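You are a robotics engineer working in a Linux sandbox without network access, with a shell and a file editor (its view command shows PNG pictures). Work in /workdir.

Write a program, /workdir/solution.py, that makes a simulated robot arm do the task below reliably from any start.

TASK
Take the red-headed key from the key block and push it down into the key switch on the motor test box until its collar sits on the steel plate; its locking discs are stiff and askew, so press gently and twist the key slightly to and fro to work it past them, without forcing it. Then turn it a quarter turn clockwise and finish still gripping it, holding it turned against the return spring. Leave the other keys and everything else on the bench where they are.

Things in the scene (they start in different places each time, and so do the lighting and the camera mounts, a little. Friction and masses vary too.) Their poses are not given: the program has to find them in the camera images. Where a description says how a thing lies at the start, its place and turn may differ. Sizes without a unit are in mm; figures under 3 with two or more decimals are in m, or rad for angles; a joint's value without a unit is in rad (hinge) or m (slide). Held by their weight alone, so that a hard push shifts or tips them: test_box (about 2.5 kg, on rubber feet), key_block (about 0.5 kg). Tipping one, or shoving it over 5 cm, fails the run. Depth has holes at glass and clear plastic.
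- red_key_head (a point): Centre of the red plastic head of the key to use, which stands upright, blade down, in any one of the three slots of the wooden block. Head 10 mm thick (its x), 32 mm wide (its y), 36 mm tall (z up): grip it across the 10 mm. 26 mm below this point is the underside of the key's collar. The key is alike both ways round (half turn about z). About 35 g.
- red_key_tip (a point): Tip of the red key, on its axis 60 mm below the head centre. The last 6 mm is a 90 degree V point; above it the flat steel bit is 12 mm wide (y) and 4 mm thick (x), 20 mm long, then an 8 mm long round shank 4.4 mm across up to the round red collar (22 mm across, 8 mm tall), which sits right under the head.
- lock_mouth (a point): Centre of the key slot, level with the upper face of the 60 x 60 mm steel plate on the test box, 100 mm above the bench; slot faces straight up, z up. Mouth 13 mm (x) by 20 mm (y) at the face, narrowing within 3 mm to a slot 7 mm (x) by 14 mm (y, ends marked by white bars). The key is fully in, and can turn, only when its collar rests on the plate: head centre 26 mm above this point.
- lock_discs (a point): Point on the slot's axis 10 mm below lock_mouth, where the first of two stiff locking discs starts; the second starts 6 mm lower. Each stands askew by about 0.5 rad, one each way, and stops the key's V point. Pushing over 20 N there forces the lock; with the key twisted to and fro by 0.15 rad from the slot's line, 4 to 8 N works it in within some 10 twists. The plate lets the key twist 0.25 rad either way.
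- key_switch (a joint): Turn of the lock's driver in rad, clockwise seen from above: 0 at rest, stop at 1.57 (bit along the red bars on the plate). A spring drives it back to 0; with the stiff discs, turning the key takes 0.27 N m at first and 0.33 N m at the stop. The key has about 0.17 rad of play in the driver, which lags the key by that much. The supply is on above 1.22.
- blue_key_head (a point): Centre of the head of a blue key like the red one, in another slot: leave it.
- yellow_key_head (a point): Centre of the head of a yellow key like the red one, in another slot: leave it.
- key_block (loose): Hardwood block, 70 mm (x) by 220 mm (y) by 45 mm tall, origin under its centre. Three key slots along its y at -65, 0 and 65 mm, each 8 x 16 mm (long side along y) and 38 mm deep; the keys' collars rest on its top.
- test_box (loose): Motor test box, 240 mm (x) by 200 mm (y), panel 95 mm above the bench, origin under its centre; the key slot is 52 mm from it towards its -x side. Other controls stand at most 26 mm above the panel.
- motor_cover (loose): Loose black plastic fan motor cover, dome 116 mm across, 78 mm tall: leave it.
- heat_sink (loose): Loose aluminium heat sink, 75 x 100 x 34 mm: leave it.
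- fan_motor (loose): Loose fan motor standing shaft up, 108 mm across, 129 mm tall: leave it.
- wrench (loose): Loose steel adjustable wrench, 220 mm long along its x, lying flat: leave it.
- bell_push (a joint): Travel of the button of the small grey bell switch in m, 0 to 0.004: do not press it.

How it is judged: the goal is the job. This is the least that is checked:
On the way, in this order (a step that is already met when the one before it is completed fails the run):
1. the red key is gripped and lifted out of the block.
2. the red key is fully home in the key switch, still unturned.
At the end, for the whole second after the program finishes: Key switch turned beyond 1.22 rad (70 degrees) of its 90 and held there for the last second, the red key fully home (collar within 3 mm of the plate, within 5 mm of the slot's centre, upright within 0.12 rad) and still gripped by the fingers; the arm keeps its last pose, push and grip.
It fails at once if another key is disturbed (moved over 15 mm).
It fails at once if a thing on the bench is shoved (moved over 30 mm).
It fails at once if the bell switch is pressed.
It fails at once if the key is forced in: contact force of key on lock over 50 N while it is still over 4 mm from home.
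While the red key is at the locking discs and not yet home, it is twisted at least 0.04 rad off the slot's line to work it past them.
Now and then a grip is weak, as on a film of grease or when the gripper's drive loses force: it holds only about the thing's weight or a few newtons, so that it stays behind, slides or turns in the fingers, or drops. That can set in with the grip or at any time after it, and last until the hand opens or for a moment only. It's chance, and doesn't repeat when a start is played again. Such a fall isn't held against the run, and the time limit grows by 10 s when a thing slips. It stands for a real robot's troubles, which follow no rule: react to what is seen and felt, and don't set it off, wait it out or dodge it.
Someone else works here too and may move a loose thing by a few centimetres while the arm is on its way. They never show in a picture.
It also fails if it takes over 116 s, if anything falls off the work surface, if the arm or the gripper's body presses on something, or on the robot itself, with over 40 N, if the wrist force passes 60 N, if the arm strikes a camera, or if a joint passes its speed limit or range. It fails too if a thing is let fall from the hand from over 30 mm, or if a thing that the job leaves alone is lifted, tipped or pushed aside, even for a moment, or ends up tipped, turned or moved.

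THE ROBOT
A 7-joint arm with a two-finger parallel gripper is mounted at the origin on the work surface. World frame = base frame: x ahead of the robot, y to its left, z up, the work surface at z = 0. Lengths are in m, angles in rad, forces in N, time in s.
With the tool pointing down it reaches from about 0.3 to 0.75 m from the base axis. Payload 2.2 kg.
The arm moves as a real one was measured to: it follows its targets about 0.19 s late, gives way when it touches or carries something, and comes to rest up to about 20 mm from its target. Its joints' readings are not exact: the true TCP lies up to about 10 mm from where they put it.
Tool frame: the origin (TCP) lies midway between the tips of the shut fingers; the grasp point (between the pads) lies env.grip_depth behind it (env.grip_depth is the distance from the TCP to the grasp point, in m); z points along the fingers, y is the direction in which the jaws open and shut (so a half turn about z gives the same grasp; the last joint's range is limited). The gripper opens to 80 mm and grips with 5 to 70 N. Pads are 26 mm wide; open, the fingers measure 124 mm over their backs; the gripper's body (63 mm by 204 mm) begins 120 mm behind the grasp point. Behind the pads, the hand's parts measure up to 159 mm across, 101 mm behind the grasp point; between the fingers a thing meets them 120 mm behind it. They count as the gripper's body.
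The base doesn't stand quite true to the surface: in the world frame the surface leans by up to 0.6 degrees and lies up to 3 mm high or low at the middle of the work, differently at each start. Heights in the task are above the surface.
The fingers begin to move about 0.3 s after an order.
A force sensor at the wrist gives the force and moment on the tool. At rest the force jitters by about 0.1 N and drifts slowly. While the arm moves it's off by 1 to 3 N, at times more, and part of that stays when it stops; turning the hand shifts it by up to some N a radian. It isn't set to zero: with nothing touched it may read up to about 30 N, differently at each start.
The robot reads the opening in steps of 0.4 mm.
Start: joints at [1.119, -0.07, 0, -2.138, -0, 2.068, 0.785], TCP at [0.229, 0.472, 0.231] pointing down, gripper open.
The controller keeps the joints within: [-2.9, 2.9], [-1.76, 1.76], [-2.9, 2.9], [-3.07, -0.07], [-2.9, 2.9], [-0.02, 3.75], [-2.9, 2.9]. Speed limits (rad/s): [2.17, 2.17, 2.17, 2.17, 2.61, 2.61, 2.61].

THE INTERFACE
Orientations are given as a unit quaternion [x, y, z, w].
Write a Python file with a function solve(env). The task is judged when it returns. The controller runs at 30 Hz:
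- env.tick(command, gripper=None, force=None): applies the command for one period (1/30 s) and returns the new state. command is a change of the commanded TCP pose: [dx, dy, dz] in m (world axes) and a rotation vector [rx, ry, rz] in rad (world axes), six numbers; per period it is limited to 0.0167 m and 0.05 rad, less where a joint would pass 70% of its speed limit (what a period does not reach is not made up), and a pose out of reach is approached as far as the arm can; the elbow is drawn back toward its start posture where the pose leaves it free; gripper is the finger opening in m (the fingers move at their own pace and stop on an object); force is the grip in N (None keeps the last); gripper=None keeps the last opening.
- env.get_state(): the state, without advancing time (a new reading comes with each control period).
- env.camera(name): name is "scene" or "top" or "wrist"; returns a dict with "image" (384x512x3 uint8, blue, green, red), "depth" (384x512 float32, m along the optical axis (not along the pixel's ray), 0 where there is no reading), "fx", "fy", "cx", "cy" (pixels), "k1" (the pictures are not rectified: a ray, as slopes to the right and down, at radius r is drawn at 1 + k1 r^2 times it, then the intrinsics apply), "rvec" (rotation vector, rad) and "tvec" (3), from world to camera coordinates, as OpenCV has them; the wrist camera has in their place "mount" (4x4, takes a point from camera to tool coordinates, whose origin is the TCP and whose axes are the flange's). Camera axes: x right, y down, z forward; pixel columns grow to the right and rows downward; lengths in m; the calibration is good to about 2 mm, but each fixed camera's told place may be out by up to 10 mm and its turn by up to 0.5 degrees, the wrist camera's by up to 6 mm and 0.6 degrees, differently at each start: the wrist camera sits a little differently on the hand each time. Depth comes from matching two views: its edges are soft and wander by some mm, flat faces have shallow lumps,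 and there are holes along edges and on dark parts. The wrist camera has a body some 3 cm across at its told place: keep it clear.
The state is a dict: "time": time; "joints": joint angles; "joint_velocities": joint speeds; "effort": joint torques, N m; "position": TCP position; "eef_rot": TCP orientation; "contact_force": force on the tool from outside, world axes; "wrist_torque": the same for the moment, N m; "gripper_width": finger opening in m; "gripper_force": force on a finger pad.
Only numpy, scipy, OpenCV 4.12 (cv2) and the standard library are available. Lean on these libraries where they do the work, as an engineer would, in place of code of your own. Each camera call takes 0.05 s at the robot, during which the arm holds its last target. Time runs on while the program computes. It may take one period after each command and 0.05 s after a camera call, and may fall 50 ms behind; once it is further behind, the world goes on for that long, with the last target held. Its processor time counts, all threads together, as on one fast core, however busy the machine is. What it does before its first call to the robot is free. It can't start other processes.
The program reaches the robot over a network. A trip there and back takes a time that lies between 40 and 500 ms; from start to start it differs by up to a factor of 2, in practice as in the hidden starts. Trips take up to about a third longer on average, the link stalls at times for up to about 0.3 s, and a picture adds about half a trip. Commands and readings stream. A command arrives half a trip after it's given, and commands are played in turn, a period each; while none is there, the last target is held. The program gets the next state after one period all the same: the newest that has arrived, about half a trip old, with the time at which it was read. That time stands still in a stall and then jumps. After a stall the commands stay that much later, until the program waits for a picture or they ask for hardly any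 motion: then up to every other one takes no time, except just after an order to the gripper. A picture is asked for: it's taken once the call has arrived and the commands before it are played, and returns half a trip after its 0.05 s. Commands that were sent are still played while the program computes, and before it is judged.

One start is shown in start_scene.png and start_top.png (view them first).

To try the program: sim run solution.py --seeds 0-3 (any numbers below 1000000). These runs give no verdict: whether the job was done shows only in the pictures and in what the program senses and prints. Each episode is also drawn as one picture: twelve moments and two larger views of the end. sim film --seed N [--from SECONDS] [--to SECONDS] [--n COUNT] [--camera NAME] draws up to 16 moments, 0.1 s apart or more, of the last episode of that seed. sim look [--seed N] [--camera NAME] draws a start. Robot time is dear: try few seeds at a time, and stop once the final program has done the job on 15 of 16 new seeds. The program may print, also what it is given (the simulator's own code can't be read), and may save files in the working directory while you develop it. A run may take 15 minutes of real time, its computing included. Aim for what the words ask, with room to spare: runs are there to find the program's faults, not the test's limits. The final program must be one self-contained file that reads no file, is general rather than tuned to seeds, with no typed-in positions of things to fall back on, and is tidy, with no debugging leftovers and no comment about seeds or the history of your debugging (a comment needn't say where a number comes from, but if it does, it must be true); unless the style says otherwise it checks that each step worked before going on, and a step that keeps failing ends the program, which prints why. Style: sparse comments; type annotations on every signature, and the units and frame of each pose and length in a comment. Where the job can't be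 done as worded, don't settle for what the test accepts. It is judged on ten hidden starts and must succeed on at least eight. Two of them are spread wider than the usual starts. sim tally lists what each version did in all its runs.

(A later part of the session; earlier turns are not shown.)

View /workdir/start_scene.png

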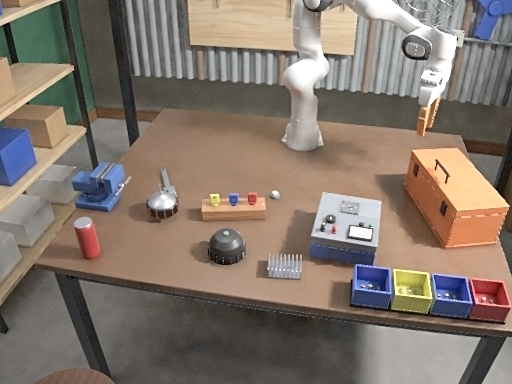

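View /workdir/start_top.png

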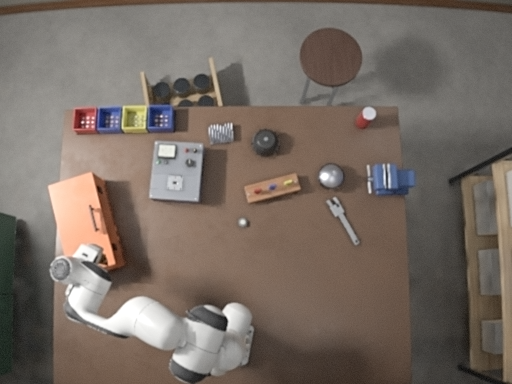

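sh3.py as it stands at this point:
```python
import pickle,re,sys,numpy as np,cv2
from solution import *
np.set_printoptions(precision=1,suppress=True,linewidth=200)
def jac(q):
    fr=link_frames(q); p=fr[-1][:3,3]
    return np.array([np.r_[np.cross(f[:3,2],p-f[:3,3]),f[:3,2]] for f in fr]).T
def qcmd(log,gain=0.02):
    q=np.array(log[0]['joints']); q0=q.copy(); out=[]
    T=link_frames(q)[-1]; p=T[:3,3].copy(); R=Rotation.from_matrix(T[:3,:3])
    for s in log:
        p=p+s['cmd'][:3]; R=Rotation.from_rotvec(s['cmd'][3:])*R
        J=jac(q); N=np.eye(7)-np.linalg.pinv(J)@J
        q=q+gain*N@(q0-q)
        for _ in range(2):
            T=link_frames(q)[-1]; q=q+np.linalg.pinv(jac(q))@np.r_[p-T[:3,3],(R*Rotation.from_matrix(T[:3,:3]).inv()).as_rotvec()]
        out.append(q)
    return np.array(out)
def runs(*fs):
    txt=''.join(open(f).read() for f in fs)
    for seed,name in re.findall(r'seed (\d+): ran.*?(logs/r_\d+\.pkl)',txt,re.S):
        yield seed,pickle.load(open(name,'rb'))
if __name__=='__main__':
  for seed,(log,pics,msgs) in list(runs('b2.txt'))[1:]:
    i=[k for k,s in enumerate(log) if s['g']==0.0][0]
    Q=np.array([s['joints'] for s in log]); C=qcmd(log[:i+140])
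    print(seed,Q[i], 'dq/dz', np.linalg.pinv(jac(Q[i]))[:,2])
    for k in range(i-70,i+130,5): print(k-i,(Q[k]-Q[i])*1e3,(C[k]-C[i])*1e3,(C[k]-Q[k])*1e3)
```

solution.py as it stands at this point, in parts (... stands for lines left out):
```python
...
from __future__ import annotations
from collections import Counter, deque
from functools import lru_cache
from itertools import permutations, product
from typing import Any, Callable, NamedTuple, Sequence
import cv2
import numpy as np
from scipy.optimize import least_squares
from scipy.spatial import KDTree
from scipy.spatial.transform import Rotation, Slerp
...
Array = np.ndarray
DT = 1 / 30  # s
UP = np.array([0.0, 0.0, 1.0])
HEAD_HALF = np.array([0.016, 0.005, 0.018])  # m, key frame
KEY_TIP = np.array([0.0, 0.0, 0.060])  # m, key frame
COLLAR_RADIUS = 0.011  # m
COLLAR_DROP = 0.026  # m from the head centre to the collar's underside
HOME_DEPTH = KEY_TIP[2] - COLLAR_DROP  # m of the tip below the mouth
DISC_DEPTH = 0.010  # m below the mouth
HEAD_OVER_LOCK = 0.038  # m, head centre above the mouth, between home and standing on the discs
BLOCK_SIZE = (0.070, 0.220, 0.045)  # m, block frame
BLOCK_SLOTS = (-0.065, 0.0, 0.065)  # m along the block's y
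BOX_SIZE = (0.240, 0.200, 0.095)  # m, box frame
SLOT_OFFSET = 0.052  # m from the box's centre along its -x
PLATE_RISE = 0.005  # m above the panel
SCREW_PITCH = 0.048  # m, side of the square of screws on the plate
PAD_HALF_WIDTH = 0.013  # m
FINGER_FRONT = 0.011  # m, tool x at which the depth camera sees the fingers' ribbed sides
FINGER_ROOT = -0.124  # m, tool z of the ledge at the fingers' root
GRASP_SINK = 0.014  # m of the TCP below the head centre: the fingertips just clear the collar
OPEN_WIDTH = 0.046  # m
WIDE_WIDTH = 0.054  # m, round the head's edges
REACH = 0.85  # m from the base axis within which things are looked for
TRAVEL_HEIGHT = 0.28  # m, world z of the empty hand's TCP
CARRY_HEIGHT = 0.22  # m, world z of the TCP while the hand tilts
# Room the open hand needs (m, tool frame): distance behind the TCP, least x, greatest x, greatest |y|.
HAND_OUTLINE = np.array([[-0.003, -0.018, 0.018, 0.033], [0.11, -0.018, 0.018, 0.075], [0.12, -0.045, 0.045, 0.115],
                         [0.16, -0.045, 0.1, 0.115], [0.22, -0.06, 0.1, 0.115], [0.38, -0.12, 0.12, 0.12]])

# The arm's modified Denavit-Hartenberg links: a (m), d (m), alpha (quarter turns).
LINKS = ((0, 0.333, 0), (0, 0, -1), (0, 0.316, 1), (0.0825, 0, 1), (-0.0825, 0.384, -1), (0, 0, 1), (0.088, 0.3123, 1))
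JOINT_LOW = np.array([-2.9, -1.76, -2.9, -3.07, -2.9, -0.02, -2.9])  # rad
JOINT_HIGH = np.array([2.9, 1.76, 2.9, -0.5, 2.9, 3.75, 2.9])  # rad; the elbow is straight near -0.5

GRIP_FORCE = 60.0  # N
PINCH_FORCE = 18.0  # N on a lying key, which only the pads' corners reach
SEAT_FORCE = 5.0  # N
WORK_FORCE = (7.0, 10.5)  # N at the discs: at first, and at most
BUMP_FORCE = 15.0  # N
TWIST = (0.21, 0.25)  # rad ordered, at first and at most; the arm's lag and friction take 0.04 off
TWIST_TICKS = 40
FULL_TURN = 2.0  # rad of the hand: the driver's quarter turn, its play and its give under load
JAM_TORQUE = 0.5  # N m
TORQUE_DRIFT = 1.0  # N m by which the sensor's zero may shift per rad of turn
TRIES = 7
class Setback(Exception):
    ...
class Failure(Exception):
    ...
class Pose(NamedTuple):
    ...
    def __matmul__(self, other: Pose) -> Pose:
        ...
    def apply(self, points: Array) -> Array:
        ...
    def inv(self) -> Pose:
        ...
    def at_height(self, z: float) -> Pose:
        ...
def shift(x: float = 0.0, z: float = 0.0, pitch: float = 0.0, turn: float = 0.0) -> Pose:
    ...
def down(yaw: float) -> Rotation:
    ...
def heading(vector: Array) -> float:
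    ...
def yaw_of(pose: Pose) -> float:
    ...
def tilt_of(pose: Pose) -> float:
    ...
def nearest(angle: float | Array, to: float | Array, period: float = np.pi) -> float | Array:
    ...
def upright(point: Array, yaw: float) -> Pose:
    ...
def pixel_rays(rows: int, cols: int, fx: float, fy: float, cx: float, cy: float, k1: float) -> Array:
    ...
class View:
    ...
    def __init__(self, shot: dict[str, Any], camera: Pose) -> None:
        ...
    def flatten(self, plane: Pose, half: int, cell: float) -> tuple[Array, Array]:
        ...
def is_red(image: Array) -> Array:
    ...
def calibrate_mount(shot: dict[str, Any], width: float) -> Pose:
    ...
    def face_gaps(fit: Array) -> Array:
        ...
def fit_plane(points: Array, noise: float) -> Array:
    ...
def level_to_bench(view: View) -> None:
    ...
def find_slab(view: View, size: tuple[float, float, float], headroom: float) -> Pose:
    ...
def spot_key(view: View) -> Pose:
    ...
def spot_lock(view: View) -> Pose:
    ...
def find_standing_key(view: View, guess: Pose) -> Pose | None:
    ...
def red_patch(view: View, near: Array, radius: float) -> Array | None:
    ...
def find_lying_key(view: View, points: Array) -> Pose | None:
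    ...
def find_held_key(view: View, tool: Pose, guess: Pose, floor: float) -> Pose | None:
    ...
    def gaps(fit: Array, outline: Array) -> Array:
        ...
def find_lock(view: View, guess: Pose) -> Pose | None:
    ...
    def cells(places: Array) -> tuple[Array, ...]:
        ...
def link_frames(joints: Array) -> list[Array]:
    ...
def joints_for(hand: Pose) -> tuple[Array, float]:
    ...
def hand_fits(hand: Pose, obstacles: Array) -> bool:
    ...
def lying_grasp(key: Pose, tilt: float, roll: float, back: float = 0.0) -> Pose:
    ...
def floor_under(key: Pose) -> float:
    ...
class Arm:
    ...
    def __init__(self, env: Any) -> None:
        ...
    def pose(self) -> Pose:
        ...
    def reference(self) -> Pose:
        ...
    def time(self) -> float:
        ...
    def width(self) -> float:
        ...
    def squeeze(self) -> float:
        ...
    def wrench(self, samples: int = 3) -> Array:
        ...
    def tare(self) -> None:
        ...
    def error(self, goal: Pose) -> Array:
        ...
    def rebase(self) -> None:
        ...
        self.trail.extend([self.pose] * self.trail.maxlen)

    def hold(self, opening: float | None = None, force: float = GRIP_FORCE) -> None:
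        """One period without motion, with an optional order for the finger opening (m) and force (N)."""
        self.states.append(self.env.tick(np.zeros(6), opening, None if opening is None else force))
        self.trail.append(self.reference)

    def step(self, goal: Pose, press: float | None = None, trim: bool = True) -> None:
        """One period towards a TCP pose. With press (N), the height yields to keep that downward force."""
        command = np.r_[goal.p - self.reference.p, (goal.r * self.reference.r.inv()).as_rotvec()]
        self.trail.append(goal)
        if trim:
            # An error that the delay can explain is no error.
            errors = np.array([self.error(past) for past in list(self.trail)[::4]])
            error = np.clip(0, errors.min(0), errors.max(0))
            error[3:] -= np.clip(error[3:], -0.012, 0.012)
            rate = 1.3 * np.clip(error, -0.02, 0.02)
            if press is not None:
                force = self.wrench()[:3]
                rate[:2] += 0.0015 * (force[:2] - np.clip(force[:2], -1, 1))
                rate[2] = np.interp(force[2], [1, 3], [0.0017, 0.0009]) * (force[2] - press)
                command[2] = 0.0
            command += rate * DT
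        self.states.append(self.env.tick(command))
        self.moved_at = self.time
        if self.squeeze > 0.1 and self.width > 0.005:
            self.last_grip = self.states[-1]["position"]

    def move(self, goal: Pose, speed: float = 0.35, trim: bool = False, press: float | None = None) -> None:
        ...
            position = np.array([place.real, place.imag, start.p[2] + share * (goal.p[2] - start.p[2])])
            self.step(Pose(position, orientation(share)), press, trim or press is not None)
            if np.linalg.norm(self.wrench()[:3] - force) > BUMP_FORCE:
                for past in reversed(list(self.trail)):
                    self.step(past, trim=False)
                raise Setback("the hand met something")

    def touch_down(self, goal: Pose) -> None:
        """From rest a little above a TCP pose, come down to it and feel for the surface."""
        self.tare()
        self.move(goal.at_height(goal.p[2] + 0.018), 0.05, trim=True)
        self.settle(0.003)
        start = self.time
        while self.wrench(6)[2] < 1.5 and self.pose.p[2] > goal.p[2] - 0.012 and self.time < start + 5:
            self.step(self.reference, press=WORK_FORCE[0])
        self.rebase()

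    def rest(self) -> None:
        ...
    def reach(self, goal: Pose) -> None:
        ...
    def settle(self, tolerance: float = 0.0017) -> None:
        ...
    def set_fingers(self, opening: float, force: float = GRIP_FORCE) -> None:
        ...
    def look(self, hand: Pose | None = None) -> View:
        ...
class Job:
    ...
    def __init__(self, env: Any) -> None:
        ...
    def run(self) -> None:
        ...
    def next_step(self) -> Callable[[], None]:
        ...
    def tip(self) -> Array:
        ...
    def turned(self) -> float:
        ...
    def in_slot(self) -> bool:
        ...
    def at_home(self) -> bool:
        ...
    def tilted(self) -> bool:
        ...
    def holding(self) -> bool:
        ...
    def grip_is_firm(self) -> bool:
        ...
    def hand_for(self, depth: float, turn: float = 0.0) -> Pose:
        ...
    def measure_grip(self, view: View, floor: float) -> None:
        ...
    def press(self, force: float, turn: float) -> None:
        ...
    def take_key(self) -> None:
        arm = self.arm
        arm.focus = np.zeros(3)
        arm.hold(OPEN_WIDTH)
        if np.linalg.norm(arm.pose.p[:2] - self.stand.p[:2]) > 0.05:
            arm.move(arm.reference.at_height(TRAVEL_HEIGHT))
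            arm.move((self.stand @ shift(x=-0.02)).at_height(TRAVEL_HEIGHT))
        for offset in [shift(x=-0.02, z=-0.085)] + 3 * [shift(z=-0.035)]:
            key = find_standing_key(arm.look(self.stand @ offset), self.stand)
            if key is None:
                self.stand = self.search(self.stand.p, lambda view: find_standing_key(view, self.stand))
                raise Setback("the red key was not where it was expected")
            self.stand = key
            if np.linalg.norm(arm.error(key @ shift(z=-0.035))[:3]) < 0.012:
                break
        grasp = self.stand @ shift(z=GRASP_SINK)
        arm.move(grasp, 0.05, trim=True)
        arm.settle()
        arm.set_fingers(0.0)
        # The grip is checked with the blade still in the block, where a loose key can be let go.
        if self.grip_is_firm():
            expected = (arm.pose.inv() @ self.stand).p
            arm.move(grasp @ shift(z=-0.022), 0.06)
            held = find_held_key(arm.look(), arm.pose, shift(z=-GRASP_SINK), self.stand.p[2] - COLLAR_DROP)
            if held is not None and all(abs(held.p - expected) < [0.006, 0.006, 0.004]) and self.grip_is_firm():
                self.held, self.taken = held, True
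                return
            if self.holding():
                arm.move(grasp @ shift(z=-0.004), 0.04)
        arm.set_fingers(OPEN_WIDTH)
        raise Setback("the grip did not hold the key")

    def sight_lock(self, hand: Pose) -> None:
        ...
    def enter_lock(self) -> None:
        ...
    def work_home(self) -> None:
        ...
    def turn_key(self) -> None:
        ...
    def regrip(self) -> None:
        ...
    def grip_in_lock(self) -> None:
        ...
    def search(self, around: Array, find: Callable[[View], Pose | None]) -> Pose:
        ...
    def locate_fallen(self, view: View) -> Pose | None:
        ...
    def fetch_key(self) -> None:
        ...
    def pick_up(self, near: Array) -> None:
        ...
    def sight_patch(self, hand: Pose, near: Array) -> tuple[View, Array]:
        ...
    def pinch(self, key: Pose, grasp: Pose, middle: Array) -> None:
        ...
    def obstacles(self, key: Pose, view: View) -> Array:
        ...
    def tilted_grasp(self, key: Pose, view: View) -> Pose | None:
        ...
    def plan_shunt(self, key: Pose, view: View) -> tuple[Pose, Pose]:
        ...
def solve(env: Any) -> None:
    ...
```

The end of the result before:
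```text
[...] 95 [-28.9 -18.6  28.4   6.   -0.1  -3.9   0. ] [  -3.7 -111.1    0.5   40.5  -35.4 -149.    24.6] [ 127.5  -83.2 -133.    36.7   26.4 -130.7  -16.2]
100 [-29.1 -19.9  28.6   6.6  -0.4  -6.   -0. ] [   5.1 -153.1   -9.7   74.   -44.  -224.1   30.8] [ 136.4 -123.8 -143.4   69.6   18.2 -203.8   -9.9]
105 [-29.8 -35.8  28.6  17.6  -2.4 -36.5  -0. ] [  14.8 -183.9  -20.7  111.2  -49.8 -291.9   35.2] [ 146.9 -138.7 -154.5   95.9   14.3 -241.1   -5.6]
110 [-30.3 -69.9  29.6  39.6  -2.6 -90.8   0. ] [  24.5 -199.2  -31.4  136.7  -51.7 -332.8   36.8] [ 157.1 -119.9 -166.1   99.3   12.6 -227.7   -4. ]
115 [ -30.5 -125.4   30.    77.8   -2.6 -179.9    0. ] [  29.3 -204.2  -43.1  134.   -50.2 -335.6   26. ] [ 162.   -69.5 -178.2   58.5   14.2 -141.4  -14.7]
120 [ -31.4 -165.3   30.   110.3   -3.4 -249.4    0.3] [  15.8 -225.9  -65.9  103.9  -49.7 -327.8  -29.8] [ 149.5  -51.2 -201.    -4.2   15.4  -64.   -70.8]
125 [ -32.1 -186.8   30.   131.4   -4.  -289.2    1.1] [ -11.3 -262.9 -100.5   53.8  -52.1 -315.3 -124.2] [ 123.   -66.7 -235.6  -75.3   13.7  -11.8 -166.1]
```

```bash
cd /workdir; cat > sh4.py <<'E'
from sh3 import *
for seed,(log,pics,msgs) in runs(*sys.argv[1:]):
    i=[k for k,s in enumerate(log) if s['g']==0.0][0]
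    P=[Pose(s['position'],Rotation.from_quat(s['eef_rot'])) for s in log[:i+500]]; cmd=np.array([s['cmd'] for s in log]); t=np.array([s['time'] for s in log])
    a=i+np.flatnonzero(abs(cmd[i:]).sum(1)>0)[0]
    B=Rotation.from_euler('z',heading(P[a].p)).inv()
    tp=[c['state']['time'] for c in pics if c['state']['time']>t[a]][0]; b=np.searchsorted(t,tp)-1
    tip=np.array([B.apply(p.apply(.04*UP)-P[a].apply(.04*UP)) for p in P[a:]])*1e3
    c=cmd[a:b].sum(0); d=np.r_[P[b].p-P[a].p,(P[b].r*P[a].r.inv()).as_rotvec()]; e=c-d
    J=jac(np.array(log[a]['joints']))
    print(seed,'r %.2f'%np.hypot(*P[a].p[:2]),*[tip[np.argmax(tip[:,2]>h),:2] for h in(3,8,20,32)],'| play',B.apply(e[:3])*1e3,B.apply(e[3:])*1e3,np.linalg.pinv(J)@e*1e3)
E
python3 sh4.py b1.txt b2.txt v1.txt
```

```text
200 r 0.66 [3.  0.1] [ 5.2 -0. ] [ 5.9 -0. ] [5.9 0.2] | play [-5.3  0.3  9.2] [ 0.4 17.3 -0.6] [  0.6 -16.4  -0.5   3.9  -0.8 -37.6   1.3]
201 r 0.55 [2.4 0.8] [4.9 1.2] [5.7 1.9] [5.7 1.8] | play [-5.2 -1.5  9. ] [-4.8 19.6  2.4] [  2.2 -19.2  -3.8   6.2 -11.  -44.8   5.6]
202 r 0.66 [ 4.4 -0.2] [8.9 0.5] [10.2  0.6] [10.5  0.4] | play [-9.3 -0.6  8.8] [-0.7 20.  -0.5] [  0.6 -25.1  -1.4 -11.1  -2.  -34.    1. ]
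203 r 0.59 [2.3 0.1] [4.5 0.1] [6.  0.5] [6.3 0.3] | play [-5.2 -0.5  9. ] [-0.6 19.5 -1.9] [  0.7 -17.3  -1.8   6.8  -3.  -43.6   3.6]
204 r 0.55 [2.5 0.8] [4.7 1.2] [5.1 1.8] [5.8 2.1] | play [-4.5 -1.1  9.1] [-3.8 17.   1.8] [  1.5 -18.5  -2.5   6.6  -8.2 -42.1   4.1]
205 r 0.55 [2.2 0.4] [4.5 0.4] [4.8 1.3] [4.8 1.7] | play [-4.5 -0.3  9.3] [-2.8 17.6  2.3] [  1.7 -19.2  -1.8   7.   -7.  -43.7   3.8]
206 r 0.59 [2.6 0.1] [4.2 0.9] [4.5 0.7] [5.1 0.4] | play [-4.  -0.8 10.7] [-1.1 13.2 -0.6] [  0.7 -21.5  -1.9   3.4  -3.3 -38.1   2. ]
207 r 0.56 [1.8 0.5] [4.7 0.4] [5.2 1.2] [5.3 1.7] | play [-4.7 -0.4  9.3] [-2.8 18.3  1. ] [  1.8 -18.2  -2.1   7.4  -6.6 -43.8   4.6]
208 r 0.47 [2.4 0.2] [3.4 0.1] [ 3.7 -0.2] [ 4.2 -0.2] | play [-3.1 -0.  10. ] [-1.7 13.9  0.9] [  0.6 -23.3  -0.2   8.1  -5.5 -45.2   4.1]
209 r 0.63 [ 4.7 -0. ] [ 4.7 -0. ] [ 6.1 -0.1] [6.8 0.3] | play [-5.2  0.   9.1] [ 0.2 19.2 -0.3] [  0.4 -15.9  -0.8   6.6  -1.4 -41.7   1.4]
210 r 0.47 [3.9 0.2] [5.3 0.5] [5.4 0.7] [5.9 0.8] | play [-5.  -0.4  9. ] [-2.8 16.4  0.6] [  0.6 -24.6  -1.    3.8  -9.3 -44.6   7. ]
211 r 0.61 [3.9 0.5] [6.3 0.6] [7.3 0.5] [7.7 0.8] | play [-6.4 -0.5  8.5] [-4.3 19.2  0.9] [  3.2 -18.6  -3.    1.4  -7.6 -39.1   5.8]
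```

```bash
cd /workdir; cp solution.py sol_v15.py; python3 - <<'E'
s=open('solution.py').read()
def rep(a,b):
    global s
    assert s.count(a)==1,a
    s=s.replace(a,b)
rep('''# rad; the elbow is straight near -0.5
''','''# rad; the elbow is straight near -0.5
# Travel (m) and turn (rad) lost to joint friction when a descent becomes a lift; x points away from the base, z up.
SLACK = np.array([[-0.0052, 0.0, 0.009], [0.0, 0.018, 0.0]])
SLACK_TICKS = 50
''')
rep('''    def step(self, goal: Pose, press: float | None = None, trim: bool = True) -> None:
        """One period towards a TCP pose. With press (N), the height yields to keep that downward force."""
        command = np.r_[goal.p - self.reference.p, (goal.r * self.reference.r.inv()).as_rotvec()]
''','''    def step(self, goal: Pose, press: float | None = None, trim: bool = True, extra: Array | float = 0.0) -> None:
        """One period towards a TCP pose, with an extra order (m and rad, world axes) on top.

        With press (N), the height yields to keep that downward force.
        """
        command = np.r_[goal.p - self.reference.p, (goal.r * self.reference.r.inv()).as_rotvec()] + extra
''')
rep('''    def touch_down(self''','''    def take_up_slack(self, sense: int) -> None:
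        """Preload the joints for a lift (+1) after a descent, or the reverse (-1), lest the hand swerve."""
        slack = sense * Rotation.from_euler("z", heading(self.pose.p)).apply(SLACK).ravel()
        for _ in range(SLACK_TICKS):
            self.step(self.reference, extra=slack / SLACK_TICKS)

    def touch_down(self''')
rep('''            arm.move(grasp @ shift(z=-0.022), 0.06)
''','''            arm.take_up_slack(1)
            arm.move(grasp @ shift(z=-0.013), 0.015, trim=True)
''')
rep('''                self.held, self.taken = held, True
                return
            if self.holding():
                arm.move(grasp @ shift(z=-0.004), 0.04)
''','''                self.held, self.taken = held, True
                arm.move(grasp @ shift(z=-HOME_DEPTH - 0.008), 0.025, trim=True)
                return
            if self.holding():
                arm.take_up_slack(-1)
                arm.move(grasp @ shift(z=-0.004), 0.015, trim=True)
''')
open('solution.py','w').write(s)
E
cat > sh5.py <<'E'
from sh3 import *
import solution as S
Kq=np.diag([40,30,50,25,35,25,10.]);Kx=np.diag([750]*3+[15]*3)
Q=[]
for seed,(log,pics,msgs) in runs('b1.txt','b2.txt'):
    i=[k for k,s in enumerate(log) if s['g']==0.0][0]
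    P=[Pose(s['position'],Rotation.from_quat(s['eef_rot'])) for s in log[:i+500]]; cmd=np.array([s['cmd'] for s in log]); t=np.array([s['time'] for s in log])
    a=i+np.flatnonzero(abs(cmd[i:]).sum(1)>0)[0]
    tp=[c['state']['time'] for c in pics if c['state']['time']>t[a]][0]; b=np.searchsorted(t,tp)-1
    e=cmd[a:b].sum(0)-np.r_[P[b].p-P[a].p,(P[b].r*P[a].r.inv()).as_rotvec()]
    J=jac(np.array(log[a]['joints'])); Q.append(np.array(log[a]['joints']))
    print(seed,((Kq+J.T@Kx@J)@np.linalg.pinv(J)@e*10))
E
python3 sh5.py
```

```bash
cd /workdir; cat > stop.txt <<'E'
def _el(s):
    s.arm.rebase(); s.arm.move(s.arm.pose.at_height(.2),0.2); s.arm.rest(); s.done=True
_el.__name__='enter_lock'; Job.enter_lock=_el
E
cat > sh6.py <<'E'
from sh3 import *
for seed,(log,pics,msgs) in runs(*sys.argv[1:]):
    i=[k for k,s in enumerate(log) if s['g']==0.0][0]
    P=[Pose(s['position'],Rotation.from_quat(s['eef_rot'])) for s in log[:i+600]]
    m=[x[1] for x in msgs if len(x[1])>2 and x[1][1]=='find_standing_key' and x[0]<log[i]['time']][-1][2]
    key=np.array(m[1:m.index(']')].split(),float)/1e3
    B=Rotation.from_euler('z',heading(key)).inv()
    tip=np.array([B.apply(p.apply(.03*UP)-key+.044*UP) for p in P[i:]])*1e3
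    n=np.argmax(tip[:,2]>33)
    print(seed,'grip',tip[30],*[tip[np.argmax(tip[:,2]>h),:2] for h in(3,8,20,32)],'max',abs(tip[30:n,:2]).max(0),'secs %.1f'%(n/30))
E
cat solution.py wrap.txt stop.txt > dev.py; sim run dev.py --seeds 202,205,211 > c1.txt; grep -v -e find_ -e spot_ -e END -e drawn c1.txt | cut -c1-200; python3 sh6.py c1.txt; echo before; python3 sh6.py b1.txt b2.txt; sim tally | tail -1
```

```text
200 [  1.7 -37.5   0.7   8.3   0.1 -18.3   0.2]
201 [ -4.8 -29.3  -8.7   3.2  -6.  -20.1   0.2]
202 [ -3.  -28.5  -4.6 -13.1  -1.8 -27.4   0.2]
203 [ -2.2 -31.3  -3.9   5.   -1.5 -19.9   0.7]
204 [ -3.6 -31.5  -6.3   7.4  -4.6 -17.4   0.2]
205 [ -0.2 -31.9  -2.3   7.6  -3.3 -17.7   0.1]
206 [ -3.3 -43.5  -5.6  15.   -2.1 -13.5   0.3]
207 [ -0.9 -32.8  -3.2   7.7  -3.2 -18.4   0.3]
208 [  0.4 -33.7  -0.1  14.2  -2.2 -14.    0.3]
209 [  0.2 -33.9  -0.7   6.7  -0.5 -19.5   0.2]
210 [ -1.2 -26.7  -2.1   2.   -3.9 -19.1   0.6]
211 [ -0.9 -28.4  -4.4  -1.9  -4.  -22.1   0.5]
```

```text
seed 202: ran (23.45 s, 0.78 s of it while the program computed)
  peaks (forces smoothed over 0.04 s; joint_speed as a share of its limit): {'wrist_N': 1.79, 'joint_speed': 0.35}
  printed:
    19.9 take_key | tip [-536.5  129.6   50.7] turn -0.08 F [-0.43  0.07 -0.5   0.1 ] w 7.8 f 60
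seed 205: ran (21.87 s, 0.82 s of it while the program computed)
  peaks (forces smoothed over 0.04 s; joint_speed as a share of its limit): {'wrist_N': 1.57, 'joint_speed': 0.46}
  printed:
    18.4 take_key | tip [ 384.  -134.5   49.9] turn -0.79 F [ 0.17  0.22 -0.49  0.03] w 7.8 f 60
seed 211: ran (21.93 s, 0.82 s of it while the program computed)
  peaks (forces smoothed over 0.04 s; joint_speed as a share of its limit): {'wrist_N': 1.52, 'joint_speed': 0.37}
  printed:
    18.2 take_key | tip [314.7 297.1  52.3] turn 0.38 F [ 0.62  0.02 -0.25  0.05] w 7.8 f 60
3 run
202 grip [ 0.7 -0.1 -0.8] [ 3.1 -0.5] [ 2.9 -0.3] [2.2 0.3] [0.9 0.3] max [3.1 0.5] secs 6.2
205 grip [ 0.3  1.3 -0.1] [1.3 1.3] [1.1 1.6] [-0.8  0.9] [-0.5  0.6] max [1.3 1.8] secs 6.3
211 grip [0.5 1.7 0.6] [ 1.8 -0.3] [ 1.6 -0.2] [0.2 0.5] [-0.3  0.7] max [1.8 2.2] secs 6.7
before
200 grip [ 0.2 -0.   0.1] [3.1 0.1] [4.9 0. ] [ 5.9 -0.1] [6.  0.2] max [6.1 0.3] secs 3.0
201 grip [ 0.5  2.2 -0. ] [2.9 3. ] [5.3 3.4] [6.2 4. ] [6.2 4. ] max [6.4 4. ] secs 3.4
202 grip [ 0.7 -0.1 -0.8] [ 3.1 -0.5] [ 2.9 -0.3] [2.2 0.3] [0.9 0.3] max [3.1 0.5] secs 6.2
203 grip [ 0.3  0.1 -0.1] [2.5 0.1] [4.7 0.2] [6.1 0.5] [6.4 0.4] max [6.1 0.6] secs 3.3
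204 grip [0.1 1.4 1.4] [1.9 2.2] [4.2 2.6] [5.2 3.3] [5.4 3.4] max [5.4 3.4] secs 3.5
205 grip [ 0.3  1.3 -0.1] [1.3 1.3] [1.1 1.6] [-0.8  0.9] [-0.5  0.6] max [1.3 1.8] secs 6.3
206 grip [-0.9 -0.3 -4.8] [4.8 0.7] [5.2 0.6] [5.3 0.3] [5.8 0.2] max [5.8 0.7] secs 3.6
207 grip [0.2 1.3 0.1] [1.9 1.8] [4.7 1.7] [5.3 2.5] [5.3 3. ] max [5.5 2.9] secs 2.9
208 grip [-0.6  0.1  0.2] [1.8 0.3] [2.8 0.3] [ 3.1 -0.1] [ 3.6 -0.1] max [3.2 0.4] secs 3.5
209 grip [-0.5  0.2  0.5] [1.1 0.3] [4.  0.2] [5.4 0.1] [5.6 0.2] max [5.6 0.3] secs 3.0
210 grip [-0.7  0.6  0.1] [3.3 1. ] [4.7 1.2] [4.9 1.4] [5.4 1.4] max [5.1 1.4] secs 3.4
211 grip [0.5 1.7 0.6] [ 1.8 -0.3] [ 1.6 -0.2] [0.2 0.5] [-0.3  0.7] max [1.8 2.2] secs 6.7
The program as it stands hasn't run.
```

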